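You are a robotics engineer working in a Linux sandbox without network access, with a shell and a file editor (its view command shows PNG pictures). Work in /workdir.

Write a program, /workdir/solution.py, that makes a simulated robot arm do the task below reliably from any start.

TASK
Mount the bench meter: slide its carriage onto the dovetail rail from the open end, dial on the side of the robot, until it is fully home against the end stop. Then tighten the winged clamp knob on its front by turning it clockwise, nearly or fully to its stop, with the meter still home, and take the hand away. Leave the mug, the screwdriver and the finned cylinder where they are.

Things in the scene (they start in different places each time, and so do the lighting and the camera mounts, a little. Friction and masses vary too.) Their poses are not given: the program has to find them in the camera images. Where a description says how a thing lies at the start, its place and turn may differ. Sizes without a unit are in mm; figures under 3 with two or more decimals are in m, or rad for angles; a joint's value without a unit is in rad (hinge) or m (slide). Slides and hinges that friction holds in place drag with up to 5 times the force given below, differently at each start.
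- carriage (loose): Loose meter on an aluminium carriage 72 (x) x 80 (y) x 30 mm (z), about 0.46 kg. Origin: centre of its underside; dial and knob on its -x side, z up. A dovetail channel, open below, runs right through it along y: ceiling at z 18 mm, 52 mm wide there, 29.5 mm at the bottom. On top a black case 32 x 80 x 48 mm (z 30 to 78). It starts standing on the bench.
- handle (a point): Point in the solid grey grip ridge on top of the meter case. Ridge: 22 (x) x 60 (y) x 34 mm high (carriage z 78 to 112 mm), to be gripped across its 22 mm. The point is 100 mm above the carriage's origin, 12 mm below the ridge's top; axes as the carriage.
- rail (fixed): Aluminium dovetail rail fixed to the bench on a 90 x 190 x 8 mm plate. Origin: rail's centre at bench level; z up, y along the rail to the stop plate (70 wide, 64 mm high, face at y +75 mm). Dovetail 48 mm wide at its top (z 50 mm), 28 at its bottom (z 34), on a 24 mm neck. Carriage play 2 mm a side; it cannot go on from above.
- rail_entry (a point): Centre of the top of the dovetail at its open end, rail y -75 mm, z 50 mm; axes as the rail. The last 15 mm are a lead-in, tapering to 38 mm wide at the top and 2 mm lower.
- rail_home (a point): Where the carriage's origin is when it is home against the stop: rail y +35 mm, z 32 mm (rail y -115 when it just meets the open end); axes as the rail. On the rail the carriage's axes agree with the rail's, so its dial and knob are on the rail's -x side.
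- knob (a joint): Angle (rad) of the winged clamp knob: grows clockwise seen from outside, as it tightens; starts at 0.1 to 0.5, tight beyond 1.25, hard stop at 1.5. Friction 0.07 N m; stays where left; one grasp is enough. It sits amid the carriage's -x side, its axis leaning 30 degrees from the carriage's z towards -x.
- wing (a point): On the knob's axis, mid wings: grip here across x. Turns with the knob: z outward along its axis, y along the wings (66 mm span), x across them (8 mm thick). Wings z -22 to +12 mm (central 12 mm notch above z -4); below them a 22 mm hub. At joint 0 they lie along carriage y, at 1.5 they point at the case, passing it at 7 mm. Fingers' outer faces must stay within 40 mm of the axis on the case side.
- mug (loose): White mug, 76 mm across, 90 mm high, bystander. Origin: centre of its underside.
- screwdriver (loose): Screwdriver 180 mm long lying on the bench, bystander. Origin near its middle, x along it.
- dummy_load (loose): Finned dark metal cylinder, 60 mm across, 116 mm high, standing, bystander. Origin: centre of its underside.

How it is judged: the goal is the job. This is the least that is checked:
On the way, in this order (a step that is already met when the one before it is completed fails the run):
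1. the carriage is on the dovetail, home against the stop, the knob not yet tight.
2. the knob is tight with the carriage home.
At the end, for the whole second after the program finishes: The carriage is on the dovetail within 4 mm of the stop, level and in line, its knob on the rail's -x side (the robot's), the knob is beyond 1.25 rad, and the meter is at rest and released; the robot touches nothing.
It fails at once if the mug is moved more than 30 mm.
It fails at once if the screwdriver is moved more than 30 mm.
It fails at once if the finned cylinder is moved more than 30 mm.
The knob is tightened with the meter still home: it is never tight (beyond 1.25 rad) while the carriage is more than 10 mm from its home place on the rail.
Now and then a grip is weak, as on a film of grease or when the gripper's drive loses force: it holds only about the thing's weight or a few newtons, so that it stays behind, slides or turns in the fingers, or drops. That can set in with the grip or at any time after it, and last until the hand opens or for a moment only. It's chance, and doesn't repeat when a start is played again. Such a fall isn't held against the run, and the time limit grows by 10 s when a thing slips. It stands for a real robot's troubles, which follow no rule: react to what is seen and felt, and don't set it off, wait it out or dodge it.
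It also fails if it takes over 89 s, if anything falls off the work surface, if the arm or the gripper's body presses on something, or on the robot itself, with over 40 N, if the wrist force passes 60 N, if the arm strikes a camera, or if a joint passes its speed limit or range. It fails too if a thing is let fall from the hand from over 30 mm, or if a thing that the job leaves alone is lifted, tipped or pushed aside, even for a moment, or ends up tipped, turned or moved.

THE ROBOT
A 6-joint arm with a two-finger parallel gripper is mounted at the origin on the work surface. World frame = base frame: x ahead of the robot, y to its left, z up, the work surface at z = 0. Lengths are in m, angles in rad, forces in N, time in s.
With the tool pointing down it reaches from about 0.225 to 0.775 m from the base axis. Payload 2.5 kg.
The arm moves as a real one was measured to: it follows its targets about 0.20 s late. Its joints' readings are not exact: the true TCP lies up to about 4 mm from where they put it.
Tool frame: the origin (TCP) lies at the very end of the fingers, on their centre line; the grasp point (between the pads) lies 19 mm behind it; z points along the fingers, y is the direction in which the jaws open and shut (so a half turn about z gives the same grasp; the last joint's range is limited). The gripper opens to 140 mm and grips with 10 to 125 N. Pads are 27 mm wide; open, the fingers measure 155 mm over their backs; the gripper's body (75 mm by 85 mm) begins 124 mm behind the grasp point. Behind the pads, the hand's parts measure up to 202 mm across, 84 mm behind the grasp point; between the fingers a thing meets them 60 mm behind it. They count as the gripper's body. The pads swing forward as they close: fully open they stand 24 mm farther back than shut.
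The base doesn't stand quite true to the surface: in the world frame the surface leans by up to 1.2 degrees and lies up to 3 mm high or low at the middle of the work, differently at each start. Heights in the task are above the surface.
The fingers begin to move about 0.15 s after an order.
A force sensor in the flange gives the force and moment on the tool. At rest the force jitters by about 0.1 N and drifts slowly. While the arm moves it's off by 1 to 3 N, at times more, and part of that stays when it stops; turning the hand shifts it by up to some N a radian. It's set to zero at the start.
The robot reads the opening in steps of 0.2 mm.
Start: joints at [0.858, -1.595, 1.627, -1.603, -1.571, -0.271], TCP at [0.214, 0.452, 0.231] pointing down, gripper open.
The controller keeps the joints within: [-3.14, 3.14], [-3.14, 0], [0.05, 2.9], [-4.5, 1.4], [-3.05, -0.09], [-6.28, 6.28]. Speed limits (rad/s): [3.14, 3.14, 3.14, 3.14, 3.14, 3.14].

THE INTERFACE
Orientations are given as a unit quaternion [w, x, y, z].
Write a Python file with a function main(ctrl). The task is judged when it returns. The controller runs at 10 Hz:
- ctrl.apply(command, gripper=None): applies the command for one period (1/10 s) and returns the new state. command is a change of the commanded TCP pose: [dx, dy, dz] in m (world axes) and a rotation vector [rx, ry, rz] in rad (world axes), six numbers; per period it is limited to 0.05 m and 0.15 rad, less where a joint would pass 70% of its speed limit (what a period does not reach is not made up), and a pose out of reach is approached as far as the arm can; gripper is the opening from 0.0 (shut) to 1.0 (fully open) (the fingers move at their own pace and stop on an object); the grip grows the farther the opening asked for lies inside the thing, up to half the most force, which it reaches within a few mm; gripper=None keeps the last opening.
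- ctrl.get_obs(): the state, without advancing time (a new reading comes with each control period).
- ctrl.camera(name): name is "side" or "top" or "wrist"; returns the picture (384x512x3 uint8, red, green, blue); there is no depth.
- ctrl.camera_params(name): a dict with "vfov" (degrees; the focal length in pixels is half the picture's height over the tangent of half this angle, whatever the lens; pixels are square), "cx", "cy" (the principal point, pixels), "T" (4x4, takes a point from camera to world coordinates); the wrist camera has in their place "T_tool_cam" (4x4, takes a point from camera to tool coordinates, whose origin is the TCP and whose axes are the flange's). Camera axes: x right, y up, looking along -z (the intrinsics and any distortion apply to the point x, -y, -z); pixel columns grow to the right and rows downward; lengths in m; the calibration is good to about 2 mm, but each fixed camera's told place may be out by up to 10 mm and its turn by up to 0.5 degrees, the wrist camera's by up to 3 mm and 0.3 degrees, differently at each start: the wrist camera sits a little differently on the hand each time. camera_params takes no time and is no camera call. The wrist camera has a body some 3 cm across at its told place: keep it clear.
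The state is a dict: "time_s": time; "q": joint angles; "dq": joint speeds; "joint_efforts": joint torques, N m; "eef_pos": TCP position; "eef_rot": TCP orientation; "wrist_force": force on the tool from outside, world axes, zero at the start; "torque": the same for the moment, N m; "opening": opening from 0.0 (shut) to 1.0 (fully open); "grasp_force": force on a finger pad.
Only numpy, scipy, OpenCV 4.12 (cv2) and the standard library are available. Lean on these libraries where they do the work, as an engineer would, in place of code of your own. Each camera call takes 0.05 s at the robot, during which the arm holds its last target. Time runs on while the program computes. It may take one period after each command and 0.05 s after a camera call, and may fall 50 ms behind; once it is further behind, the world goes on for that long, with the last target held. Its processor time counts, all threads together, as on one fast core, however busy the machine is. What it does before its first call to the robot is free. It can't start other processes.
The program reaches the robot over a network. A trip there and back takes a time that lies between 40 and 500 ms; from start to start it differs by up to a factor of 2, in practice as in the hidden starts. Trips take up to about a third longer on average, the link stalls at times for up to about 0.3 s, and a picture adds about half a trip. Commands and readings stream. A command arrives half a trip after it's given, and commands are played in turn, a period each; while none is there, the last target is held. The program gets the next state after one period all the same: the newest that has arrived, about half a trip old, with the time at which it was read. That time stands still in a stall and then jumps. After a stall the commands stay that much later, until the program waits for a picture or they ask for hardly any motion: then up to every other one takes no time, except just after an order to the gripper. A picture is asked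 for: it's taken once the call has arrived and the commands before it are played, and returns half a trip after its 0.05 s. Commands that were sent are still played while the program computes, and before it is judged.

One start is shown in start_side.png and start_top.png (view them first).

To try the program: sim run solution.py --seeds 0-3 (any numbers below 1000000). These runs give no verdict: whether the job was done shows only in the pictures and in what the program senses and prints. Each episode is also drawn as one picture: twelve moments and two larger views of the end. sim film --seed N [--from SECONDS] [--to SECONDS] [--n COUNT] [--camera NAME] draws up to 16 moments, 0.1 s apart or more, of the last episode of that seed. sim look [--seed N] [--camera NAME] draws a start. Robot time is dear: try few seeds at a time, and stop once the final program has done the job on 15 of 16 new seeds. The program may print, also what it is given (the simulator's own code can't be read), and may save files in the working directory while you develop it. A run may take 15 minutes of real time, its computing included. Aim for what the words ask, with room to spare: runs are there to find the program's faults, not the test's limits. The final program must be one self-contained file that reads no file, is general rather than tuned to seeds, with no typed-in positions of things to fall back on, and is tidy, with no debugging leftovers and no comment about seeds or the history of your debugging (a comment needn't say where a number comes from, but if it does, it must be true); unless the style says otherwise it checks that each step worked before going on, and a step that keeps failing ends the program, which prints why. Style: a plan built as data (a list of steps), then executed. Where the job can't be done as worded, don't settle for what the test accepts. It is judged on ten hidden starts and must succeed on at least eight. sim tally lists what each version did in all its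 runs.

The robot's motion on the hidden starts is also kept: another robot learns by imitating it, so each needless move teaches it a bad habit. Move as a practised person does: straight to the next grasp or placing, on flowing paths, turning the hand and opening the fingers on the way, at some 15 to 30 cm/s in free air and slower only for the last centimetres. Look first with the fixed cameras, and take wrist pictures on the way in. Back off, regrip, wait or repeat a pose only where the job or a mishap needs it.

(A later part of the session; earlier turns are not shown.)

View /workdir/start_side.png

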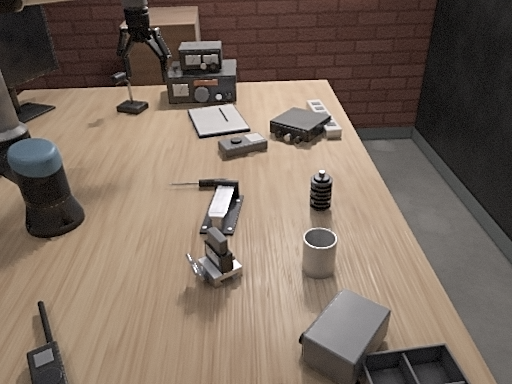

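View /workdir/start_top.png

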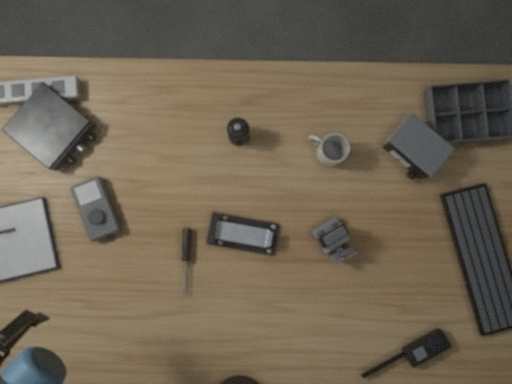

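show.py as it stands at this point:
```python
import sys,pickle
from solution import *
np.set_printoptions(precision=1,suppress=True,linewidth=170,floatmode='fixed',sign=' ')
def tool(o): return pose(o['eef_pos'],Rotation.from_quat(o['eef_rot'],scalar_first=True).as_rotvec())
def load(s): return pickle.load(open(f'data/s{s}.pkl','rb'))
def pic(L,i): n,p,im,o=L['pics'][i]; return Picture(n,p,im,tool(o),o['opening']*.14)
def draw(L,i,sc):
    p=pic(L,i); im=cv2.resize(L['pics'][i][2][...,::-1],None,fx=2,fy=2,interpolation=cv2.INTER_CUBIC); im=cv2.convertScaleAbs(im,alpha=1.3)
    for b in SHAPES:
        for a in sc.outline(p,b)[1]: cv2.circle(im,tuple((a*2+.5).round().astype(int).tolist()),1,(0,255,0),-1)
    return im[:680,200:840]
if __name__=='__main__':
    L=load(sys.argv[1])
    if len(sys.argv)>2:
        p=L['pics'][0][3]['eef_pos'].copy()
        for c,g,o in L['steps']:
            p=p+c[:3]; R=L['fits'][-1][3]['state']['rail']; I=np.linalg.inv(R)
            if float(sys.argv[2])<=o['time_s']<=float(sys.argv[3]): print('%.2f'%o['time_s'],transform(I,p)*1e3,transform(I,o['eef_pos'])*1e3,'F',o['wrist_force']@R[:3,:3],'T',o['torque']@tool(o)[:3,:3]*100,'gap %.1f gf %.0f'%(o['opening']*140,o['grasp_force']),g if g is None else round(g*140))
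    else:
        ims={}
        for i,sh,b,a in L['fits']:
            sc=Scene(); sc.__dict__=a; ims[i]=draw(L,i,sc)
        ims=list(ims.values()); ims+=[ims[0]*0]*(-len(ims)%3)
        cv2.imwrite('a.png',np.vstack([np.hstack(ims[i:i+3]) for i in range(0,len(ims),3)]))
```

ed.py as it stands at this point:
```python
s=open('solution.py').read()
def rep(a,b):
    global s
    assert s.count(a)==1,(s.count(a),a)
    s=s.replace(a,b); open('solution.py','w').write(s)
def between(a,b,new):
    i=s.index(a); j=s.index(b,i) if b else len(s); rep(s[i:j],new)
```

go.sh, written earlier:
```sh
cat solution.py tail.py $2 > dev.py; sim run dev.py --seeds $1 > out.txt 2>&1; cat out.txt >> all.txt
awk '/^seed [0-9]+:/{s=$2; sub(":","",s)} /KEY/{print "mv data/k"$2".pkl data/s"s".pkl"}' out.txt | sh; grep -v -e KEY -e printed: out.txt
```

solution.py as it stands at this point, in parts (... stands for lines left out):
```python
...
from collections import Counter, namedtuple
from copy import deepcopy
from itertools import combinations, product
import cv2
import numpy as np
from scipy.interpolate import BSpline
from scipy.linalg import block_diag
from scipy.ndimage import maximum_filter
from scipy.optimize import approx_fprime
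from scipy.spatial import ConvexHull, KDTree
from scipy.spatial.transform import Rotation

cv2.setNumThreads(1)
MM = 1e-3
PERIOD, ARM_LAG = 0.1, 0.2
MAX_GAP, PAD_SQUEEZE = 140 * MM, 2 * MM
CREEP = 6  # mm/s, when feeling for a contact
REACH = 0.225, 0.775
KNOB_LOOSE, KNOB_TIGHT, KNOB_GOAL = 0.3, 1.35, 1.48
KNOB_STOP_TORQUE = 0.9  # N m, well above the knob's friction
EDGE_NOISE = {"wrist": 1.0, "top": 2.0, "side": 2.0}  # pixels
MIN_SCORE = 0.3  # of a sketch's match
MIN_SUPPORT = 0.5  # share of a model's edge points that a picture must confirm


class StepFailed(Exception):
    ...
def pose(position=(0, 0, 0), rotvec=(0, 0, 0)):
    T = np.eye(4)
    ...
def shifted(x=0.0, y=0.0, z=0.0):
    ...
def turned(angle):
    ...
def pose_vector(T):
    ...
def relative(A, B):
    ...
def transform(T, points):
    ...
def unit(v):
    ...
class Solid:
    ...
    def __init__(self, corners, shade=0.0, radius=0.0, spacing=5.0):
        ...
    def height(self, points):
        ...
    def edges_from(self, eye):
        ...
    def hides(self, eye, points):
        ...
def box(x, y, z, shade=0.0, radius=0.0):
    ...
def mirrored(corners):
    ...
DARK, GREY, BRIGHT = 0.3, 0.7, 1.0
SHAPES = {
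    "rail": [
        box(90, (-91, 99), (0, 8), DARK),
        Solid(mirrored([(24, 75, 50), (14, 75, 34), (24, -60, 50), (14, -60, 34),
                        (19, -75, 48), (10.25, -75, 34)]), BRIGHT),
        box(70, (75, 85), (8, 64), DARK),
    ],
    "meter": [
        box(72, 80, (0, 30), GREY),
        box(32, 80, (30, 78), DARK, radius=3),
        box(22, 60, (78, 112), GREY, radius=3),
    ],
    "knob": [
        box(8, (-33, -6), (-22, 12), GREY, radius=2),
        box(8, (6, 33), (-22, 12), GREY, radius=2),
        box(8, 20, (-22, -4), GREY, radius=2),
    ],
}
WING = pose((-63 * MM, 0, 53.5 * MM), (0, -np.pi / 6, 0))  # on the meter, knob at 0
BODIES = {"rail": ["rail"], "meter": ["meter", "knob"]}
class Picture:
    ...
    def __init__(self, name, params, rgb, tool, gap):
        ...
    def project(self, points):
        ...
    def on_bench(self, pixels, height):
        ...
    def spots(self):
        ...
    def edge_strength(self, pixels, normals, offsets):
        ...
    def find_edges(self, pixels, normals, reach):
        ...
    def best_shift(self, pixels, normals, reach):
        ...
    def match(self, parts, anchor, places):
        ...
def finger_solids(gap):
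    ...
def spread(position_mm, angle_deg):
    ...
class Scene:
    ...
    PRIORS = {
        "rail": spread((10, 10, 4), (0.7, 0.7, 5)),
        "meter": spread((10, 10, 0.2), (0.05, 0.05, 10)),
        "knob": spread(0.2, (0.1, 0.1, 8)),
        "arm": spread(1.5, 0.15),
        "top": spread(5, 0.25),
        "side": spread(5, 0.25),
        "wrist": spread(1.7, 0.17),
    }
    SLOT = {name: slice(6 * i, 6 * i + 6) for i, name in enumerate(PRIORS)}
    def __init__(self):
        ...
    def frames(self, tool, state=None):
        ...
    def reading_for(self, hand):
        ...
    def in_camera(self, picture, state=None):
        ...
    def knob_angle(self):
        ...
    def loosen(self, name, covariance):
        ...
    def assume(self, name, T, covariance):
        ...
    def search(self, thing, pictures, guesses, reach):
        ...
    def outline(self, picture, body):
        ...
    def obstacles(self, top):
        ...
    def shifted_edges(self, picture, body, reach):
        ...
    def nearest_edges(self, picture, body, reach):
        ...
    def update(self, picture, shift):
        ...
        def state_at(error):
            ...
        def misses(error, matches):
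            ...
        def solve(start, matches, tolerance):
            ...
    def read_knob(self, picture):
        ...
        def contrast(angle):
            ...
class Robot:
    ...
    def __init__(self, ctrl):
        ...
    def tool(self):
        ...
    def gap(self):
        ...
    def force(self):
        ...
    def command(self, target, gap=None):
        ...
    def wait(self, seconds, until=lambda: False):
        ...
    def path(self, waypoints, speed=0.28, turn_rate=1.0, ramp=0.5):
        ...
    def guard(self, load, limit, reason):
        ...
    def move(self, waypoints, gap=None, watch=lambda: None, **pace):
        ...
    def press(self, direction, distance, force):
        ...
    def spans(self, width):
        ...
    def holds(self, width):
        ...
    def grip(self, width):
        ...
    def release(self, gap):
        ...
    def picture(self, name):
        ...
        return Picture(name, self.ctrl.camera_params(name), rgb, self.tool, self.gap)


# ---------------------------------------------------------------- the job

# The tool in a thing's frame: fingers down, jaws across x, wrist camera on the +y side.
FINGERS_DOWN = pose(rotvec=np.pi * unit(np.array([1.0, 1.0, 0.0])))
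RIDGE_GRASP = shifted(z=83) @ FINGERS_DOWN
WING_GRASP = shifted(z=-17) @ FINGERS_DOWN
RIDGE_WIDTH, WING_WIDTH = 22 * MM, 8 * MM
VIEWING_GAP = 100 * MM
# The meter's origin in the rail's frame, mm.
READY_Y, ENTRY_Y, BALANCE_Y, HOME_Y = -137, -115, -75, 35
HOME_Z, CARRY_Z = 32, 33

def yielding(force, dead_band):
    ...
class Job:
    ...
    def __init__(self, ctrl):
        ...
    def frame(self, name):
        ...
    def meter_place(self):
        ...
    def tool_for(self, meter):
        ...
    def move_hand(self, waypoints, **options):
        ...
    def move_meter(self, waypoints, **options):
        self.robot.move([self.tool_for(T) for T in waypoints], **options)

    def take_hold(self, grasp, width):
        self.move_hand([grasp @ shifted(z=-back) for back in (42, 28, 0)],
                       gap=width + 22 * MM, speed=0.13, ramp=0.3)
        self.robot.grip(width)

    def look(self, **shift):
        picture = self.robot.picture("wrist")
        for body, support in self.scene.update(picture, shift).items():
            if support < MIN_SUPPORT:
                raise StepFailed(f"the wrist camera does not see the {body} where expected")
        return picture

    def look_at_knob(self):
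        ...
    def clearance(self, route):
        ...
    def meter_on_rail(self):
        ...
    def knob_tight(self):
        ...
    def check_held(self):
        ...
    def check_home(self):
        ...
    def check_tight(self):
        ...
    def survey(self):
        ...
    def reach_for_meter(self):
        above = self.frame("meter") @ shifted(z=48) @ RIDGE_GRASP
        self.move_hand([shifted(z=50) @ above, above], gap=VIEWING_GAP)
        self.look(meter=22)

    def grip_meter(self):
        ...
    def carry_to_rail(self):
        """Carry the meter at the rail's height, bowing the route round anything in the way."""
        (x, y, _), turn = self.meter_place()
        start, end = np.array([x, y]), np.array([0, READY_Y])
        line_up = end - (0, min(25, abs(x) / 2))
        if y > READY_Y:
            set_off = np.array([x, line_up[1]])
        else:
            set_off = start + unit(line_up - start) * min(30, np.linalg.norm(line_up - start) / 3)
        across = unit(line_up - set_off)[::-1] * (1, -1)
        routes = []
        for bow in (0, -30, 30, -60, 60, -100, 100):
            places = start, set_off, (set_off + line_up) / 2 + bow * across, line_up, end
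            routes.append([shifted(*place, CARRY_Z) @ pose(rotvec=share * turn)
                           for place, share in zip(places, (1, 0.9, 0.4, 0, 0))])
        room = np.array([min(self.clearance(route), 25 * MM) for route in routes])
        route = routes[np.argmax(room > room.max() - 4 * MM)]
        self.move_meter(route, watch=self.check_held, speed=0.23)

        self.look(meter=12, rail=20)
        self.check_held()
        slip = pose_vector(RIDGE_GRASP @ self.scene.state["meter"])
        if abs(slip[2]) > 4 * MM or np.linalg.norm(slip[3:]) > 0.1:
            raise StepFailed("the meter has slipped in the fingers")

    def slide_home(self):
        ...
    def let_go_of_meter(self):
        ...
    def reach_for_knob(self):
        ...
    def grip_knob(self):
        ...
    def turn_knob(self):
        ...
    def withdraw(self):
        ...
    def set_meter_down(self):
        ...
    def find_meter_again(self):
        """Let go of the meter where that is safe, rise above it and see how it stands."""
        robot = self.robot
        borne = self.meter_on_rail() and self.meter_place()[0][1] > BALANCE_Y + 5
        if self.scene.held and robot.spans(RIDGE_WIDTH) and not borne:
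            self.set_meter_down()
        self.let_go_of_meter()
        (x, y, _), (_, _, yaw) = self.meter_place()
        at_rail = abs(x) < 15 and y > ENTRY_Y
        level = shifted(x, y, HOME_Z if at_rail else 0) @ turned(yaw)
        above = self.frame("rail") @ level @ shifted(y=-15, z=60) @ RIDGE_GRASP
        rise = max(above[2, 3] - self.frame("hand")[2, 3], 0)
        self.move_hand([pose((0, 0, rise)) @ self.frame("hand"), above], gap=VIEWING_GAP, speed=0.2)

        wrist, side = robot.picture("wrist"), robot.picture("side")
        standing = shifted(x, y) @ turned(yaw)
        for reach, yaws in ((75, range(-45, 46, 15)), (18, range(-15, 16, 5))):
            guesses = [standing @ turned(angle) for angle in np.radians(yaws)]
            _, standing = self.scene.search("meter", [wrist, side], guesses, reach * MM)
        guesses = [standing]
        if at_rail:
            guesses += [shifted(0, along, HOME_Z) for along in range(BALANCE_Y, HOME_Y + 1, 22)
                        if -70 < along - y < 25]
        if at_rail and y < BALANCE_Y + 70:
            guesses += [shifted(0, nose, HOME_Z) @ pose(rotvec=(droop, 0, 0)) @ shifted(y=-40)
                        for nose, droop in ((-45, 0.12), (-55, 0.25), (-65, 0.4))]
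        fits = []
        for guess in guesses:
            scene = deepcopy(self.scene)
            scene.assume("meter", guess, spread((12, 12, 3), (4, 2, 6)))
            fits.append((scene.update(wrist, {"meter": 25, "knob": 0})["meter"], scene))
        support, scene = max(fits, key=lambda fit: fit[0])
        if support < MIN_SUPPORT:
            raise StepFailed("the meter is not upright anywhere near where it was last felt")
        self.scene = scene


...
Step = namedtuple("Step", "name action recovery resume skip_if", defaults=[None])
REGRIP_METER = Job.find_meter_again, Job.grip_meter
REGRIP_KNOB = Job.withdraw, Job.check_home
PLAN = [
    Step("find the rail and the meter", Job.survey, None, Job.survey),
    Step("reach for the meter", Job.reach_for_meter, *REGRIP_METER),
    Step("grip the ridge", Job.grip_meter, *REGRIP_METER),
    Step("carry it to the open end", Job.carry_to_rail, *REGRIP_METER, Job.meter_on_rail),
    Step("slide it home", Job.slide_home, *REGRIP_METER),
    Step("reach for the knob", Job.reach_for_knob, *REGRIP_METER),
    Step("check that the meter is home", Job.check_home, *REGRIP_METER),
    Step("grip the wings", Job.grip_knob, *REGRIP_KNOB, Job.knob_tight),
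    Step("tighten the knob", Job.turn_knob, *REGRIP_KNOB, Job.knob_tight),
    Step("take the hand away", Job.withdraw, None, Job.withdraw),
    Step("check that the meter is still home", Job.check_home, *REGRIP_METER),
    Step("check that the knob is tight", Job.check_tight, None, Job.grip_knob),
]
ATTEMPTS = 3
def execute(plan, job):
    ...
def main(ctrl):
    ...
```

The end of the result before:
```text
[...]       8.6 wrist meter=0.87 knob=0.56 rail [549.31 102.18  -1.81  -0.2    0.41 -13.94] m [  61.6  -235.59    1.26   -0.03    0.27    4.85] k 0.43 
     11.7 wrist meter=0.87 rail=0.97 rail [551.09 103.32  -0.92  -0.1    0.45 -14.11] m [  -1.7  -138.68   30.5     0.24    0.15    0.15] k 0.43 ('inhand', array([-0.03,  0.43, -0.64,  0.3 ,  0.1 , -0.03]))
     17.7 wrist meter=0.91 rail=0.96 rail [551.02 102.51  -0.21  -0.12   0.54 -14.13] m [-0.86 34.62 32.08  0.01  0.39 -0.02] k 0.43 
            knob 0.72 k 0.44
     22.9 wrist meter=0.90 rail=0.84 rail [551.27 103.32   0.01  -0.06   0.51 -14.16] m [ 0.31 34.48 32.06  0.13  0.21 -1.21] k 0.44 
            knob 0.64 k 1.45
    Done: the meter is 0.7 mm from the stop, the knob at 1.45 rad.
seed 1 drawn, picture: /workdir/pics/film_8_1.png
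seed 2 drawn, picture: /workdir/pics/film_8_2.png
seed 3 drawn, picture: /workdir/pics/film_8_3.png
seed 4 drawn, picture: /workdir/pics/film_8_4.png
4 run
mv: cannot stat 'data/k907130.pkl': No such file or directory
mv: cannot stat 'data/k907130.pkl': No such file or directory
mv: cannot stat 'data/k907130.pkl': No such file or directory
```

```bash
cd /workdir; mv data/s1.pkl data/s4.pkl; sed -i "s/\['cx'\]\*1e5/['T'][0,3]*1e8/" tail.py; python3 show.py 4 4.5 16; python3 show.py 4 20.5 22
```

View /workdir/pics/film_8_4.png

```text
4.78 [  56.5 -233.8  127.0] [  54.3 -232.4  128.9] F [ 1.3 -0.4  0.1] T [-5.2 -2.7 -0.2] gap 100.1 gf 0 44
4.88 [  60.9 -236.9  119.7] [  54.7 -232.7  128.6] F [ 1.2 -0.0  0.6] T [-4.8 -0.4 -0.9] gap 100.1 gf 0 None
4.97 [  61.3 -237.1  107.1] [  56.3 -233.6  127.0] F [ 0.8 -0.3  0.3] T [-1.9 -0.1 -0.5] gap 81.8 gf 0 None
5.08 [  61.3 -237.1   94.4] [  58.9 -235.4  121.8] F [ 1.0  0.0  0.6] T [-8.9 -4.7 -0.0] gap 56.9 gf 0 None
5.17 [  61.3 -237.2   84.9] [  60.4 -236.4  112.6] F [ 1.4 -0.2  0.7] T [-7.9 -4.4 -1.2] gap 44.0 gf 0 None
5.27 [  61.3 -237.2   81.8] [  61.0 -236.9  102.5] F [ 1.8 -0.7  0.4] T [-7.4 -3.7 -0.3] gap 44.0 gf 0 None
5.38 [  61.3 -237.2   81.8] [  61.2 -237.1   92.0] F [ 0.6 -0.2 -0.1] T [-6.3 -1.4 -1.1] gap 44.0 gf 0 34
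5.47 [  61.3 -237.2   81.8] [  61.2 -237.1   86.0] F [ 1.8 -0.6 -0.7] T [-7.3 -2.9 -2.2] gap 44.0 gf 0 26
5.58 [  61.3 -237.2   81.8] [  61.3 -237.1   83.4] F [ 1.4 -0.5 -0.2] T [-5.8 -2.1 -0.2] gap 34.2 gf 0 0
5.67 [  61.3 -237.2   81.8] [  61.5 -237.3   82.9] F [-2.8  0.0 12.1] T [ 138.6   32.1    0.1] gap 27.7 gf 42 None
5.78 [  61.3 -237.2   81.8] [  61.7 -237.3   83.0] F [-4.2  0.4 16.5] T [ 179.3   45.8    1.2] gap 26.3 gf 58 None
5.88 [  61.3 -237.2   81.8] [  61.7 -237.3   83.0] F [-4.6  0.6 17.2] T [ 197.5   49.6    1.1] gap 26.3 gf 59 None
5.97 [  61.3 -237.2   81.8] [  61.7 -237.3   83.0] F [-4.8  0.8 17.6] T [ 204.8   51.2    0.5] gap 26.3 gf 59 None
6.08 [  61.3 -237.2   81.8] [  61.7 -237.3   83.0] F [-4.8  0.6 17.8] T [ 207.0   51.2    0.6] gap 26.3 gf 59 None
6.17 [  61.3 -237.2   81.8] [  61.7 -237.3   83.0] F [-4.9  0.8 17.9] T [ 208.2   51.8    0.1] gap 26.3 gf 59 None
6.28 [  61.3 -237.2   81.8] [  61.7 -237.2   83.0] F [-4.9  0.7 18.1] T [208.2  51.7  -0.5] gap 26.3 gf 59 None
6.38 [  61.3 -237.2   81.8] [  61.7 -237.3   83.0] F [-5.0  0.7 17.8] T [ 209.4   51.1    1.4] gap 26.3 gf 59 None
6.47 [  61.3 -237.2   81.8] [  61.7 -237.3   83.0] F [-5.1  0.5 17.7] T [ 208.1   51.7    0.1] gap 26.3 gf 59 None
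6.58 [  61.3 -237.2   81.8] [  61.7 -237.3   83.0] F [-4.7  0.8 17.7] T [ 208.7   52.4    0.5] gap 26.3 gf 59 None
6.67 [  61.3 -237.2   81.8] [  61.7 -237.3   83.0] F [-4.9  0.6 18.0] T [ 208.5   52.1    0.0] gap 26.3 gf 59 None
6.78 [  61.3 -237.2   81.8] [  61.7 -237.3   83.0] F [-5.0  0.7 17.8] T [ 208.3   52.3    0.3] gap 26.3 gf 59 None
6.88 [  61.3 -237.2   81.8] [  61.7 -237.3   83.0] F [-4.7  0.7 17.7] T [ 207.8   51.4    0.8] gap 26.3 gf 59 None
6.97 [  61.3 -237.2   81.8] [  61.7 -237.3   83.0] F [-4.9  0.5 17.9] T [ 207.7   51.0    0.3] gap 26.3 gf 59 None
7.08 [  61.3 -237.2   81.8] [  61.7 -237.2   83.0] F [-4.8  0.6 18.0] T [ 208.1   52.2    0.4] gap 26.3 gf 59 None
7.17 [  61.3 -237.2   81.8] [  61.7 -237.3   83.0] F [-4.9  0.8 17.9] T [ 208.3   51.9    0.4] gap 26.3 gf 59 50
7.28 [  61.3 -237.2   81.8] [  61.7 -237.3   83.0] F [-5.0  0.5 18.0] T [ 208.2   52.4    0.4] gap 26.3 gf 59 None
7.38 [  61.3 -237.2   81.8] [  61.7 -237.2   82.5] F [ 0.8 -0.6 -0.4] T [ 1.1 -3.0 -1.7] gap 42.4 gf 0 None
7.47 [  61.3 -237.2   82.9] [  61.3 -237.2   81.8] F [ 1.2 -0.3  0.1] T [-6.0 -2.6 -1.4] gap 49.9 gf 0 100
7.58 [  61.3 -237.2   87.2] [  61.3 -237.2   81.9] F [ 1.2 -0.4 -0.0] T [-6.4 -2.0 -0.9] gap 49.9 gf 0 None
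7.67 [  61.2 -237.4   95.9] [  61.2 -237.2   82.9] F [ 1.2 -0.3 -0.2] T [-5.2 -1.6 -0.6] gap 66.1 gf 0 None
7.78 [  61.2 -238.1  107.9] [  61.2 -237.2   86.1] F [ 1.4 -0.8 -0.6] T [-5.7 -1.4 -0.6] gap 91.1 gf 0 None
7.88 [  61.3 -239.7  120.8] [  61.2 -237.4   92.6] F [ 1.9 -0.2 -0.6] T [-7.0 -1.7  0.2] gap 99.9 gf 0 None
7.97 [  61.5 -242.7  132.4] [  61.3 -238.0  102.2] F [ 1.0 -0.1 -1.1] T [-6.6 -1.0 -0.1] gap 99.9 gf 0 None
8.07 [  62.0 -247.1  139.8] [  61.4 -239.2  112.6] F [ 1.3 -0.9 -0.6] T [-6.3 -0.5 -1.7] gap 99.9 gf 0 None
8.18 [  62.4 -250.9  141.7] [  61.7 -241.6  124.8] F [ 1.1 -0.8  0.1] T [-7.0  0.2 -0.2] gap 99.9 gf 0 None
8.28 [  62.5 -252.0  141.8] [  62.1 -245.0  133.4] F [ 1.3 -0.1  0.4] T [-5.5 -1.3  0.0] gap 99.9 gf 0 None
8.38 [  62.5 -252.0  141.8] [  62.4 -248.4  138.4] F [ 1.2 -0.4  0.0] T [-7.0 -4.4 -0.7] gap 99.9 gf 0 None
8.47 [  62.5 -252.0  141.8] [  62.5 -250.5  140.5] F [ 1.1 -0.4 -0.1] T [-6.6 -3.8 -1.2] gap 99.9 gf 0 None
9.08 [  62.4 -249.9  139.4] [  62.5 -252.0  141.8] F [ 1.4 -0.3 -0.1] T [-7.3 -2.6 -0.2] gap 99.9 gf 0 44
9.18 [  62.0 -243.8  132.1] [  62.5 -251.7  141.5] F [ 1.1 -0.6  0.1] T [-6.9 -5.2 -1.8] gap 99.9 gf 0 None
9.28 [  61.5 -237.4  121.2] [  62.5 -250.1  139.7] F [ 1.6 -1.1 -0.2] T [-6.5 -8.4 -0.0] gap 84.0 gf 0 None
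9.38 [  61.4 -236.8  108.6] [  62.3 -246.2  134.5] F [ 1.2 -0.7  0.8] T [-6.2 -5.7 -1.2] gap 58.9 gf 0 None
9.48 [  61.4 -236.9   95.9] [  62.0 -241.5  126.1] F [ 1.5 -0.1  1.0] T [-7.4  2.5 -1.8] gap 44.0 gf 0 None
9.58 [  61.4 -236.9   86.4] [  61.8 -238.8  115.2] F [ 1.6 -0.5  1.0] T [-7.2  0.3 -0.8] gap 44.0 gf 0 None
9.68 [  61.3 -236.9   83.2] [  61.6 -237.6  103.5] F [ 1.3 -0.6  0.5] T [-7.5 -1.6 -1.1] gap 44.0 gf 0 None
9.78 [  61.3 -236.9   83.2] [  61.4 -237.1   93.5] F [ 1.4 -0.7  0.0] T [-7.6 -2.2 -1.0] gap 44.0 gf 0 34
9.88 [  61.3 -236.9   83.2] [  61.3 -237.0   87.5] F [ 0.9 -0.9  0.3] T [-7.0 -1.7 -1.3] gap 44.0 gf 0 26
9.98 [  61.3 -236.9   83.2] [  61.3 -236.9   84.8] F [ 1.6 -0.9  0.2] T [-8.2 -2.7 -0.5] gap 34.2 gf 0 0
10.08 [  61.3 -236.9   83.2] [  61.3 -236.9   83.8] F [ 0.9 -0.2  0.1] T [-8.3 -1.8 -0.2] gap 26.1 gf 0 None
10.18 [  61.3 -236.9   83.2] [  61.8 -237.1   84.0] F [-0.6 -0.7  9.4] T [ 17.6 -10.2  -0.0] gap 19.9 gf 65 None
10.28 [  61.4 -236.9   84.3] [  61.8 -237.0   84.0] F [-0.6 -0.7  9.3] T [27.4  1.5 -0.1] gap 19.9 gf 65 None
10.38 [  61.3 -236.8   89.1] [  61.8 -237.1   84.0] F [ 1.0 -0.9  5.4] T [-25.4 -13.8   0.0] gap 19.9 gf 65 None
10.48 [  60.7 -235.9   99.4] [  61.3 -236.8   84.4] F [ 1.1 -0.6 -5.7] T [-5.6 -5.5 -1.8] gap 19.9 gf 63 None
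10.58 [  56.0 -230.2  113.2] [  60.7 -236.6   87.4] F [ 1.5 -0.7 -6.9] T [-12.0  -5.0  -1.0] gap 19.9 gf 63 None
10.68 [  43.5 -215.5  114.8] [  59.9 -235.6   94.9] F [ 1.3 -1.3 -6.2] T [-19.8 -15.6  -1.3] gap 19.9 gf 63 None
10.78 [  30.4 -200.2  114.8] [  56.6 -231.1  104.5] F [ 2.5 -2.3 -5.4] T [-34.1 -32.6  -1.1] gap 19.9 gf 63 None
10.88 [  17.3 -184.9  114.7] [  49.2 -222.2  110.1] F [ 1.7 -1.3 -5.1] T [-24.3 -18.1  -2.3] gap 19.9 gf 63 None
10.98 [   5.5 -169.8  114.7] [  37.2 -207.9  113.0] F [ 2.0 -0.4 -5.3] T [-16.8  -9.0  -1.8] gap 19.9 gf 63 None
11.08 [   0.3 -154.7  114.6] [  24.9 -193.4  113.9] F [ 1.1 -0.2 -4.7] T [-10.6  -4.9  -0.7] gap 19.9 gf 63 None
11.18 [  -0.9 -144.4  114.6] [  14.4 -179.7  114.2] F [ 0.6 -0.9 -5.3] T [ 5.3 -2.8 -0.2] gap 19.9 gf 63 None
11.28 [  -1.1 -139.7  114.6] [   5.9 -164.1  114.3] F [ 0.1 -0.5 -5.4] T [ 6.3  8.2 -0.4] gap 19.9 gf 63 None
11.38 [  -1.1 -138.5  114.6] [   1.7 -152.5  114.3] F [-0.4  0.7 -5.6] T [ 1.4 15.1 -0.3] gap 19.9 gf 63 None
11.48 [  -1.1 -138.5  114.6] [  -0.2 -144.9  114.2] F [ 1.1  0.7 -6.2] T [-3.6 13.2 -0.6] gap 19.9 gf 63 None
11.58 [  -1.1 -138.5  114.6] [  -1.0 -141.1  114.2] F [ 0.8 -0.2 -5.9] T [-7.8  5.6 -0.1] gap 19.9 gf 63 None
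11.94 [  -0.5 -134.1  115.6] [  -1.4 -138.6  114.1] F [ 1.4 -0.6 -5.5] T [-11.4  -1.7  -1.3] gap 19.9 gf 63 None
12.04 [   0.1 -129.7  116.6] [  -1.4 -138.1  114.2] F [ 1.2 -1.1 -5.9] T [ -8.9 -10.7  -0.1] gap 19.9 gf 63 None
12.14 [   0.1 -126.2  116.6] [  -1.1 -135.5  114.8] F [ 1.1 -0.9 -5.7] T [-9.8 -4.6  0.1] gap 19.9 gf 63 None
12.24 [   0.1 -122.7  116.6] [  -0.6 -132.0  115.5] F [ 1.0  0.0 -5.7] T [-10.1  -0.2  -0.6] gap 19.9 gf 63 None
12.34 [   0.1 -119.2  116.6] [  -0.4 -128.4  115.9] F [ 1.0 -0.3 -5.0] T [-9.0 -0.7 -1.1] gap 19.9 gf 63 None
12.44 [   0.1 -115.7  116.6] [  -0.3 -124.8  116.1] F [ 0.6 -0.6 -5.7] T [-7.9  0.6 -1.1] gap 19.9 gf 63 None
12.54 [   0.1 -112.2  116.6] [  -0.3 -121.3  116.1] F [ 1.1 -0.9 -5.7] T [-8.3 -0.2 -0.6] gap 19.9 gf 63 None
12.64 [   0.1 -108.7  116.6] [  -0.2 -117.8  116.1] F [ 0.7 -0.4 -5.4] T [-8.4 -0.6  0.0] gap 19.9 gf 63 None
12.74 [   0.1 -105.2  116.6] [  -0.2 -114.3  116.2] F [ 0.6 -0.7 -5.6] T [-8.4 -0.4 -0.1] gap 19.9 gf 63 None
12.84 [   0.1 -101.7  116.6] [  -0.3 -110.8  116.1] F [ 1.0 -0.6 -5.6] T [-9.5 -0.7 -0.1] gap 19.9 gf 63 None
12.94 [  0.1 -97.8 116.6] [  -0.3 -107.3  116.1] F [ 0.6 -1.0 -5.6] T [-9.1 -0.9  0.4] gap 19.9 gf 63 None
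13.04 [  0.1 -92.9 116.6] [  -0.3 -103.8  116.1] F [ 1.1 -0.6 -5.5] T [-8.3 -0.9 -0.2] gap 19.9 gf 63 None
13.14 [  0.1 -86.7 116.6] [  -0.3 -100.0  116.1] F [ 0.9 -0.4 -5.5] T [-8.1 -2.1 -1.7] gap 19.9 gf 63 None
13.24 [  0.1 -78.9 116.6] [ -0.3 -95.5 116.1] F [ 0.7 -0.5 -5.6] T [-8.9 -4.6 -0.6] gap 19.9 gf 63 None
13.34 [  0.1 -68.9 116.6] [ -0.3 -89.9 116.1] F [ 0.0 -0.6 -5.2] T [-8.4 -5.6 -0.8] gap 19.9 gf 63 None
13.44 [  0.0 -57.9 116.6] [ -0.2 -82.8 116.1] F [ 1.1 -0.6 -5.1] T [-8.4 -6.9  0.3] gap 19.9 gf 63 None
13.54 [  0.0 -46.9 116.6] [ -0.2 -74.1 116.1] F [ 1.1 -0.8 -6.0] T [-7.9 -6.3  0.1] gap 19.9 gf 63 None
13.64 [  0.0 -35.9 116.6] [ -0.2 -64.1 116.1] F [ 0.4 -0.1 -5.6] T [-9.3 -1.6 -0.5] gap 19.9 gf 63 None
13.74 [  0.0 -24.9 116.6] [ -0.2 -53.5 116.1] F [ 0.9 -1.0 -5.6] T [-9.3 -2.1 -1.0] gap 19.9 gf 63 None
13.84 [ -0.0 -13.9 116.6] [ -0.2 -42.6 116.0] F [ 1.4 -0.7 -5.4] T [-8.0  0.2 -0.5] gap 19.9 gf 63 None
13.94 [ -0.0  -2.9 116.6] [ -0.2 -31.7 116.1] F [ 0.9 -0.9 -5.7] T [-7.7  0.0 -0.2] gap 19.9 gf 63 None
14.04 [ -0.0   7.5 116.6] [ -0.2 -20.8 116.1] F [ 0.9  0.4 -5.4] T [-8.8 -0.1 -1.1] gap 19.9 gf 63 None
14.14 [ -0.0  15.1 116.6] [ -0.2  -9.9 116.1] F [ 1.2  0.0 -5.5] T [-8.2  1.5  0.4] gap 19.9 gf 63 None
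14.24 [ -0.0  20.6 116.6] [ -0.3   0.5 116.1] F [ 1.0 -0.4 -5.7] T [-8.0  7.6 -0.7] gap 19.9 gf 63 None
14.34 [ -0.0  24.6 116.6] [ -0.3   9.2 116.1] F [ 0.5 -0.6 -5.9] T [-7.5  7.0 -0.6] gap 19.9 gf 63 None
14.44 [ -0.0  27.5 116.6] [ -0.4  16.0 116.0] F [ 1.4 -0.6 -5.2] T [-9.0  7.5 -0.5] gap 19.9 gf 63 None
14.54 [ -0.0  29.6 116.6] [ -0.4  21.1 116.0] F [ 0.6 -0.5 -5.3] T [-8.7  5.0 -0.7] gap 19.9 gf 63 None
14.64 [ -0.0  31.1 116.6] [ -0.4  24.9 116.0] F [ 0.8 -0.1 -5.5] T [-8.3  4.9  0.3] gap 19.9 gf 63 None
14.74 [ -0.0  32.2 116.6] [ -0.4  27.7 116.0] F [ 0.7 -0.8 -5.7] T [-8.8  3.1 -0.3] gap 19.9 gf 63 None
14.84 [ -0.0  33.1 116.6] [ -0.4  29.7 116.0] F [ 1.0 -0.4 -5.3] T [-8.1  2.6 -0.2] gap 19.9 gf 63 None
14.94 [ -0.0  33.7 116.6] [ -0.4  31.2 116.0] F [ 0.9 -0.8 -5.8] T [-7.6  1.3 -0.7] gap 19.9 gf 63 None
15.04 [ -0.0  34.3 116.6] [ -0.4  32.3 116.0] F [ 1.1 -0.9 -5.5] T [-8.1  0.7 -0.6] gap 19.9 gf 63 None
15.14 [ -0.1  34.9 116.6] [ -0.4  33.1 116.0] F [ 1.2 -0.6 -5.8] T [-8.4  0.6 -0.4] gap 19.9 gf 63 None
15.23 [ -0.1  35.5 116.6] [ -0.4  33.7 116.0] F [ 1.0 -1.3 -5.4] T [ -6.8 -22.6  -0.1] gap 19.9 gf 63 None
15.34 [ -0.1  36.1 116.5] [ -0.4  34.1 116.0] F [ 1.0 -3.8 -4.9] T [  -1.0 -116.4    3.5] gap 19.9 gf 63 None
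15.44 [ -0.1  36.7 116.5] [ -0.4  34.3 116.0] F [ 0.5 -5.8 -4.3] T [   6.7 -200.5    2.3] gap 19.9 gf 64 None
15.54 [ -0.1  37.3 116.5] [ -0.3  34.6 116.0] F [ 0.5 -8.3 -3.7] T [  13.3 -285.3    2.8] gap 19.9 gf 64 None
15.64 [ -0.1  37.3 116.5] [ -0.3  34.8 116.0] F [ -0.2 -10.5  -1.6] T [  39.1 -381.1   -0.3] gap 19.9 gf 65 50
15.74 [ -0.1  37.3 116.5] [ -0.3  35.0 116.1] F [ -1.0 -12.7  -0.5] T [  63.9 -455.7   -0.9] gap 19.9 gf 65 None
15.83 [ -0.1  37.3 116.5] [ -0.1  36.7 116.4] F [ 0.5 -0.2  0.4] T [-5.8  4.9  0.1] gap 34.0 gf 0 None
15.94 [ -0.1  37.2 117.9] [ -0.1  37.2 116.5] F [ 0.8 -0.8  0.3] T [-4.2 -1.0 -0.5] gap 49.9 gf 0 None
15.98 [ -0.4  37.2 123.8] [ -0.1  37.2 116.6] F [ 0.9 -0.6  0.1] T [-4.9 -0.5  0.0] gap 49.9 gf 0 None
20.55 [-53.7  34.9  72.3] [-53.5  34.8  72.6] F [-1.3  4.6 -0.2] T [ 37.1 -43.1 -10.7] gap 5.6 gf 62 None
20.65 [-53.7  34.9  72.3] [-53.4  34.9  72.6] F [-1.6  5.5 -0.3] T [ 35.6 -46.2  -9.6] gap 5.6 gf 62 None
20.75 [-53.7  34.9  72.3] [-53.5  34.9  72.6] F [-1.5  5.4 -0.5] T [ 30.0 -48.7  -8.9] gap 5.6 gf 62 None
20.85 [-53.7  34.9  72.3] [-53.5  35.0  72.6] F [-1.4  5.3 -0.1] T [ 26.6 -49.6  -7.9] gap 5.6 gf 62 None
20.95 [-53.7  34.9  72.3] [-53.5  35.0  72.6] F [-1.9  5.8 -0.3] T [ 26.6 -49.7  -7.8] gap 5.6 gf 62 None
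21.05 [-53.7  35.5  72.3] [-53.5  35.0  72.6] F [-1.5  5.6 -0.2] T [ 26.6 -50.6  -6.6] gap 5.6 gf 62 None
21.15 [-53.7  36.1  72.3] [-53.5  35.1  72.6] F [-2.1  5.0  0.4] T [  5.9 -55.4  -6.8] gap 5.6 gf 63 None
21.25 [-53.7  36.7  72.3] [-53.4  35.2  72.6] F [-2.9  3.1  1.2] T [-62.2 -74.3  -4.2] gap 5.6 gf 63 None
21.35 [-53.7  37.3  72.3] [-53.4  35.4  72.6] F [-4.2  0.2  2.3] T [-157.7  -99.0    0.7] gap 5.6 gf 63 None
21.45 [-53.7  37.3  72.3] [-53.4  35.6  72.5] F [-5.5 -3.0  3.8] T [-261.5 -127.9    6.5] gap 5.6 gf 63 45
21.55 [-53.7  37.3  72.3] [-53.3  35.8  72.6] F [-6.7 -5.4  4.9] T [-347.6 -148.0   10.9] gap 5.6 gf 63 None
21.65 [-53.7  37.3  72.3] [-53.6  37.0  72.3] F [-1.8  5.6 -1.9] T [ 31.0 -96.5   6.3] gap 21.7 gf 0 None
21.75 [-54.4  37.4  73.5] [-53.7  37.3  72.3] F [-1.9  5.4 -1.7] T [ 26.1 -96.5   7.2] gap 44.2 gf 0 None
21.85 [-57.3  37.4  78.6] [-53.8  37.3  72.4] F [-1.9  5.3 -2.0] T [ 24.6 -97.6   6.7] gap 45.0 gf 0 None
21.95 [-63.0  37.4  88.6] [-54.5  37.3  73.5] F [-1.7  5.2 -2.2] T [ 25.8 -98.8   6.2] gap 45.0 gf 0 None
```

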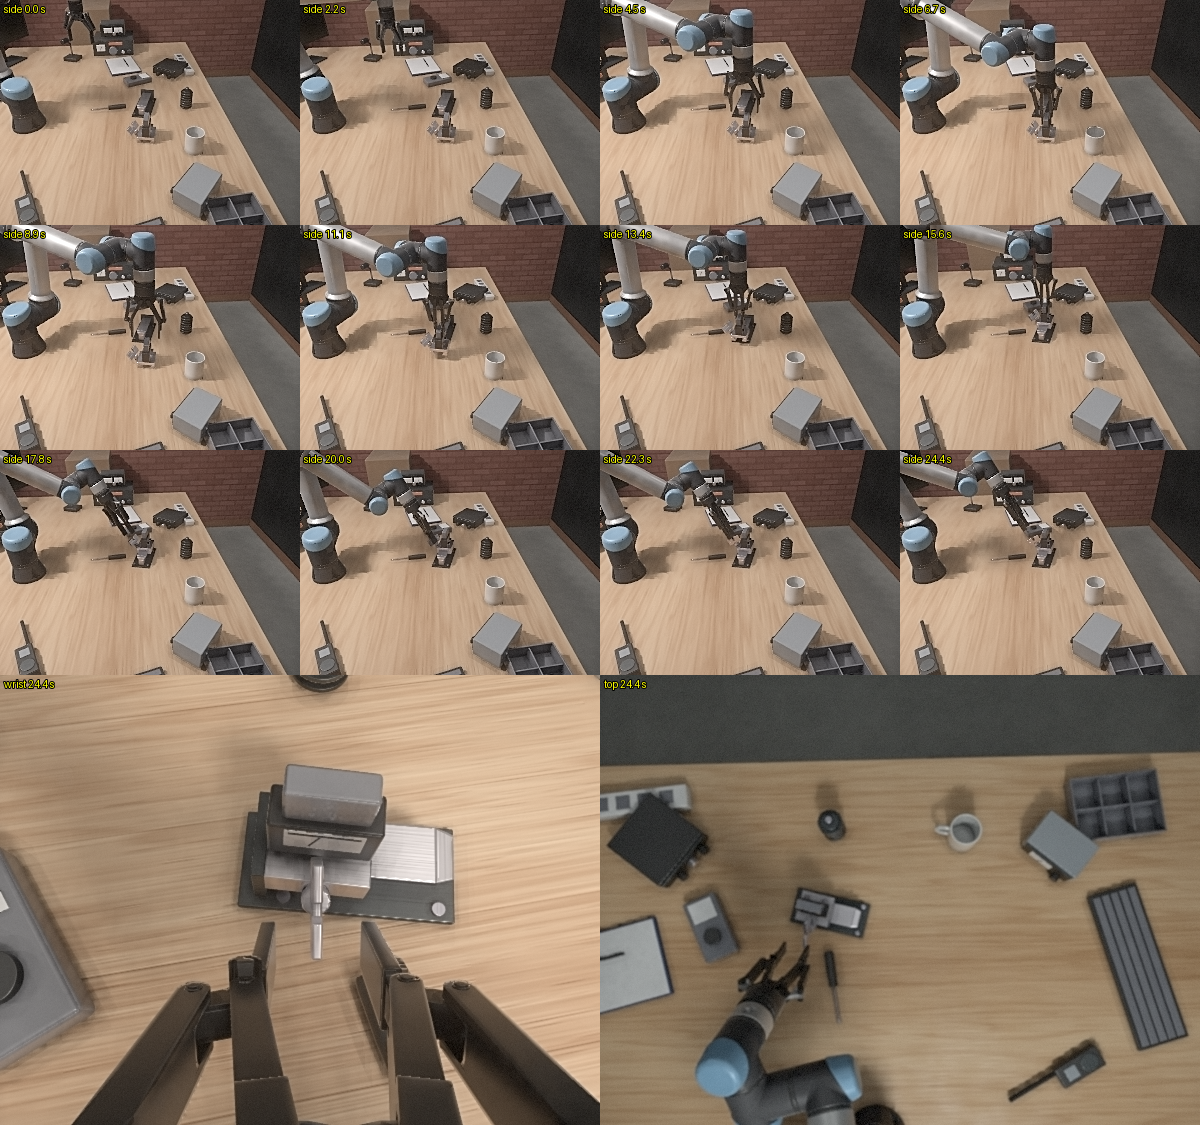

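```bash
cd /workdir; python3 - <<'E'
from ed import *
rep("shifted(z=83)","shifted(z=87)")
rep("shifted(z=-17)","shifted(z=-14)")
rep("0.3, 1.35, 1.48","0.3, 1.35, 1.5")
rep("def look(self, **shift):\n","def look(self, **shift):\n        \"\"\"Fit the scene to a wrist picture; the mirror-like wings may show poorly.\"\"\"\n")
rep("            if support < MIN_SUPPORT:\n                raise StepFailed(f","            if support < MIN_SUPPORT and body != \"knob\":\n                raise StepFailed(f")
rep("self.look(meter=22)","self.look(meter=22, knob=0)")
rep("self.look(meter=12, rail=20)","self.look(meter=12, knob=0, rail=20)")
E
sh go.sh 1,3,5,6,7,8
```

```text
seed 1: ran (21.58 s, 1.19 s of it while the program computed)
  peaks (forces smoothed over 0.04 s; joint_speed as a share of its limit): {'wrist_N': 10.28, 'joint_speed': 0.38}
          search rail 170 1.00 [610.05 221.99   0.     0.     0.    16.88]
          search meter 192 0.59 [-216.38 -480.36    0.      0.      0.    -31.88]
      0.2 side meter=0.85 knob=0.95 rail [612.37 219.09  -3.31   0.19   0.15  15.13] m [-216.36 -479.01   -0.     -0.      0.    -35.8 ] k 0.32 
      4.9 wrist meter=0.90 knob=0.58 rail [611.14 212.74  -1.65   0.12   0.74  15.47] m [-217.46 -481.48    0.      0.      0.    -35.27] k 0.32 
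      8.9 wrist meter=0.77 knob=0.83 rail=0.85 rail [616.14 211.76  -1.9    0.07   0.68  15.61] m [  -6.56 -132.74   32.39    1.34    0.12   -0.01] k 0.32 ('inhand', array([-0.16,  1.96,  0.13,  1.22,  0.  ,  0.17]))
     14.8 wrist meter=0.96 rail=0.98 rail [616.21 211.31  -1.47   0.1    0.7   15.62] m [-0.11 34.37 32.08 -0.05  0.15 -0.54] k 0.32 
            knob 0.77 k 0.33
     20.1 wrist meter=0.88 rail=0.85 rail [615.97 212.6   -1.06   0.15   0.69  15.65] m [ 0.55 34.41 32.1   0.06  0.21 -1.49] k 0.33 
            knob 0.60 k 1.43
    Done: the meter is 0.6 mm from the stop, the knob at 1.43 rad.
seed 3: ran (13.66 s, 1.39 s of it while the program computed)
  peaks (forces smoothed over 0.04 s; joint_speed as a share of its limit): {'wrist_N': 53.03, 'joint_speed': 0.24}
          search rail 170 0.93 [604.26  29.29   0.     0.     0.     6.54]
          search meter 192 0.63 [-123.41 -215.3     0.      0.      0.    -21.54]
      0.3 side meter=0.91 knob=0.74 rail [608.73  31.87  -1.66  -0.15  -0.13   2.67] m [-124.26 -217.96    0.     -0.      0.    -28.04] k 0.36 
      4.5 wrist meter=0.90 knob=0.74 rail [608.29  34.11  -5.15  -0.36  -0.47   2.43] m [-124.96 -217.27   -0.01   -0.     -0.    -27.93] k 0.38 
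      7.7 wrist meter=0.88 knob=0.69 rail=0.95 rail [606.57  34.56  -5.05  -0.2   -0.45   2.99] m [   0.11 -136.05   34.8     0.57   -0.25   -0.63] k 0.39 ('inhand', array([ 0.03,  1.54,  2.67,  0.7 , -0.26, -0.03]))
    Could not slide it home: the meter jams on the rail.
          search meter 7 0.44 [-13.1   55.89   0.     0.     0.   -15.13]
          search meter 7 0.39 [-13.1   52.89   0.     0.     0.   -20.13]
     11.7 wrist meter=0.23 knob=0.00 rail [606.56  34.61  -4.99  -0.18  -0.45   3.  ] m [-17.74  50.16   1.03  -2.06   0.24 -20.92] k 0.39 
     11.7 wrist meter=0.33 knob=0.14 rail [606.58  34.55  -5.07  -0.21  -0.45   2.99] m [  1.9  -32.47  32.12  -0.85   0.99  -0.32] k 0.39 
     11.7 wrist meter=0.30 knob=0.14 rail [606.57  34.64  -4.97  -0.18  -0.45   2.99] m [  1.71 -32.08  33.74  -2.92   0.79  -0.47] k 0.39 
     11.7 wrist meter=0.32 knob=0.17 rail [606.57  34.67  -4.94  -0.17  -0.45   2.99] m [  1.55 -31.26  34.13  -2.69   0.99  -0.85] k 0.39 
     11.7 wrist meter=0.42 knob=0.16 rail [606.57  34.56  -5.06  -0.2   -0.44   2.99] m [ 1.94 26.08 32.21 -0.37  1.14 -0.3 ] k 0.39 
    Giving up: the meter is not upright anywhere near where it was last felt.
seed 5: ran (22.03 s, 1.19 s of it while the program computed)
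  peaks (forces smoothed over 0.04 s; joint_speed as a share of its limit): {'wrist_N': 21.43, 'joint_speed': 0.36}
          search rail 170 0.87 [564.59 203.66   0.     0.     0.    -7.99]
          search meter 192 0.63 [  -7.37 -478.56    0.      0.      0.    -22.01]
      0.3 side meter=0.68 knob=0.58 rail [563.8  205.32  -0.63   0.27   0.03  -7.38] m [  -9.3  -477.31   -0.     -0.      0.    -24.33] k 0.22 
      4.7 wrist meter=0.84 knob=0.73 rail [565.68 203.11  -0.44   0.61  -0.36  -7.07] m [  -8.12 -478.88    0.01    0.01   -0.    -25.1 ] k 0.13 
      8.6 wrist meter=0.77 knob=0.82 rail=0.90 rail [566.72 205.1    0.55   0.82  -0.3   -7.1 ] m [  -1.23 -140.19   31.14   -0.43    0.12   -0.19] k 0.12 ('inhand', array([-0.01, -0.29,  0.04, -0.24,  0.18, -0.19]))
     14.5 wrist meter=0.87 rail=0.96 rail [566.68 204.89   2.     0.95  -0.27  -7.21] m [ 0.05 34.62 32.09  0.09  0.14 -0.08] k 0.12 
            knob 0.69 k 0.12
     20.5 wrist meter=0.87 rail=0.84 rail [566.58 204.85   2.26   1.02  -0.27  -7.18] m [ 0.47 33.89 32.13  0.14  0.3  -1.96] k 0.12 
            knob 0.80 k 1.44
    Done: the meter is 1.2 mm from the stop, the knob at 1.44 rad.
seed 6: ran (23.6 s, 1.2 s of it while the program computed)
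  peaks (forces smoothed over 0.04 s; joint_speed as a share of its limit): {'wrist_N': 21.19, 'joint_speed': 0.31}
          search rail 136 0.88 [499.96  61.23   0.     0.     0.     0.34]
          search meter 168 0.43 [ 117.71 -373.2     0.      0.      0.     14.66]
      0.2 side meter=0.46 knob=0.30 rail [501.77  65.36   0.46  -0.17   0.29  -4.14] m [ 120.45 -374.83   -0.     -0.      0.     14.88] k 0.27 
      5.0 wrist meter=0.38 knob=0.46 rail [506.32  56.17   0.75  -0.4   -0.03  -4.44] m [ 123.86 -379.47   -0.     -0.     -0.     12.72] k 0.27 
    Could not reach for the meter: the wrist camera does not see the meter where expected.
          search meter 7 0.68 [ 126.86 -367.47    0.      0.      0.     -2.28]
          search meter 7 0.72 [ 123.86 -370.47    0.      0.      0.      2.72]
      6.2 wrist meter=0.75 knob=0.66 rail [506.35  56.15   0.57  -0.43  -0.05  -4.47] m [ 123.42 -371.3    -1.06   -1.47    0.51    0.99] k 0.29 
     10.1 wrist meter=0.76 knob=0.43 rail=1.00 rail [503.65  61.87   2.41  -0.11   0.2   -4.11] m [   2.43 -141.48   30.65    1.46   -0.07   -0.32] k 0.29 ('inhand', array([ 0.05,  2.24, -0.08,  1.81,  0.2 ,  0.06]))
     16.3 wrist meter=0.84 rail=0.97 rail [503.58  61.72   3.14   0.01   0.25  -4.1 ] m [ 0.79 34.49 32.07  0.2   0.1  -0.38] k 0.29 
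            knob 0.64 k 0.40
     22.1 wrist meter=0.78 rail=0.92 rail [503.64  63.15   3.63   0.14   0.3   -4.05] m [ 1.5  34.52 32.16  0.1   0.36 -1.02] k 0.40 
            knob 0.56 k 1.51
    Done: the meter is 0.6 mm from the stop, the knob at 1.51 rad.
seed 7: ran (20.73 s, 1.7 s of it while the program computed)
  peaks (forces smoothed over 0.04 s; joint_speed as a share of its limit): {'wrist_N': 14.47, 'joint_speed': 0.34}
          search rail 221 0.93 [596.45 136.33   0.     0.     0.    -9.97]
          search meter 264 0.57 [ -49.7  -245.67    0.      0.      0.     39.97]
      0.2 side meter=0.95 knob=0.88 rail [593.73 139.11  -0.75   0.44  -0.21  -8.96] m [ -47.19 -248.71   -0.01   -0.     -0.     38.2 ] k 0.39 
      4.8 wrist meter=0.88 knob=0.65 rail [596.03 137.49   2.59   0.63  -0.73  -8.63] m [ -45.57 -248.77    0.      0.     -0.01   38.19] k 0.40 
      7.8 wrist meter=0.94 knob=0.81 rail=0.98 rail [597.81 137.9    2.85   0.68  -0.69  -9.08] m [  -1.26 -137.59   32.06    0.15   -0.16    0.52] k 0.41 ('inhand', array([-0.06,  0.73,  0.  ,  0.19, -0.17, -0.  ]))
     14.0 wrist meter=0.84 rail=0.94 rail [597.85 137.42   3.59   0.84  -0.68  -9.14] m [-0.49 34.56 31.98  0.01  0.08 -0.12] k 0.41 
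            knob 0.81 k 0.42
     19.3 wrist meter=0.89 rail=0.82 rail [597.96 138.49   3.75   0.91  -0.56  -9.16] m [ 0.21 34.43 32.11  0.09  0.31 -2.1 ] k 0.42 
            knob 0.56 k 1.46
    Done: the meter is 0.5 mm from the stop, the knob at 1.46 rad.
seed 8: ran (22.77 s, 2.09 s of it while the program computed)
  peaks (forces smoothed over 0.04 s; joint_speed as a share of its limit): {'wrist_N': 14.31, 'joint_speed': 0.37}
          search rail 204 0.95 [561.33 170.09   0.     0.     0.     9.44]
          search meter 240 0.51 [ -84.5  -444.26    0.      0.      0.     -9.44]
      0.3 side meter=0.87 knob=0.80 rail [561.27 170.8   -1.98  -0.15   0.33   9.57] m [ -85.59 -444.7     0.     -0.      0.    -13.8 ] k 0.22 
      5.7 wrist meter=0.88 knob=0.65 rail [562.67 171.71  -1.99  -0.11   0.04   9.66] m [ -84.8  -444.6     0.      0.      0.    -14.39] k 0.17 
      9.3 wrist meter=0.92 knob=0.58 rail=0.99 rail [563.83 173.42  -1.34   0.03  -0.05   9.97] m [  -2.8  -137.77   32.76   -0.11    0.24   -0.42] k 0.16 ('inhand', array([-0.08,  1.34,  1.05, -0.  ,  0.09, -0.1 ]))
     15.7 wrist meter=0.89 rail=0.96 rail [563.84 173.26  -1.01   0.07  -0.04   9.95] m [ 0.32 34.65 32.1  -0.01  0.14  0.24] k 0.16 
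            knob 0.77 k 0.17
     21.3 wrist meter=0.90 rail=0.85 rail [563.58 174.68  -0.76   0.12  -0.01   9.95] m [ 1.47 35.49 32.09  0.1   0.29  0.2 ] k 0.17 
            knob 0.64 k 1.51
    Done: the meter is -0.4 mm from the stop, the knob at 1.51 rad.
seed 1 drawn, picture: /workdir/pics/film_14_1.png
seed 3 drawn, picture: /workdir/pics/film_14_3.png
seed 5 drawn, picture: /workdir/pics/film_14_5.png
seed 6 drawn, picture: /workdir/pics/film_14_6.png
seed 7 drawn, picture: /workdir/pics/film_14_7.png
seed 8 drawn, picture: /workdir/pics/film_14_8.png
6 run
```

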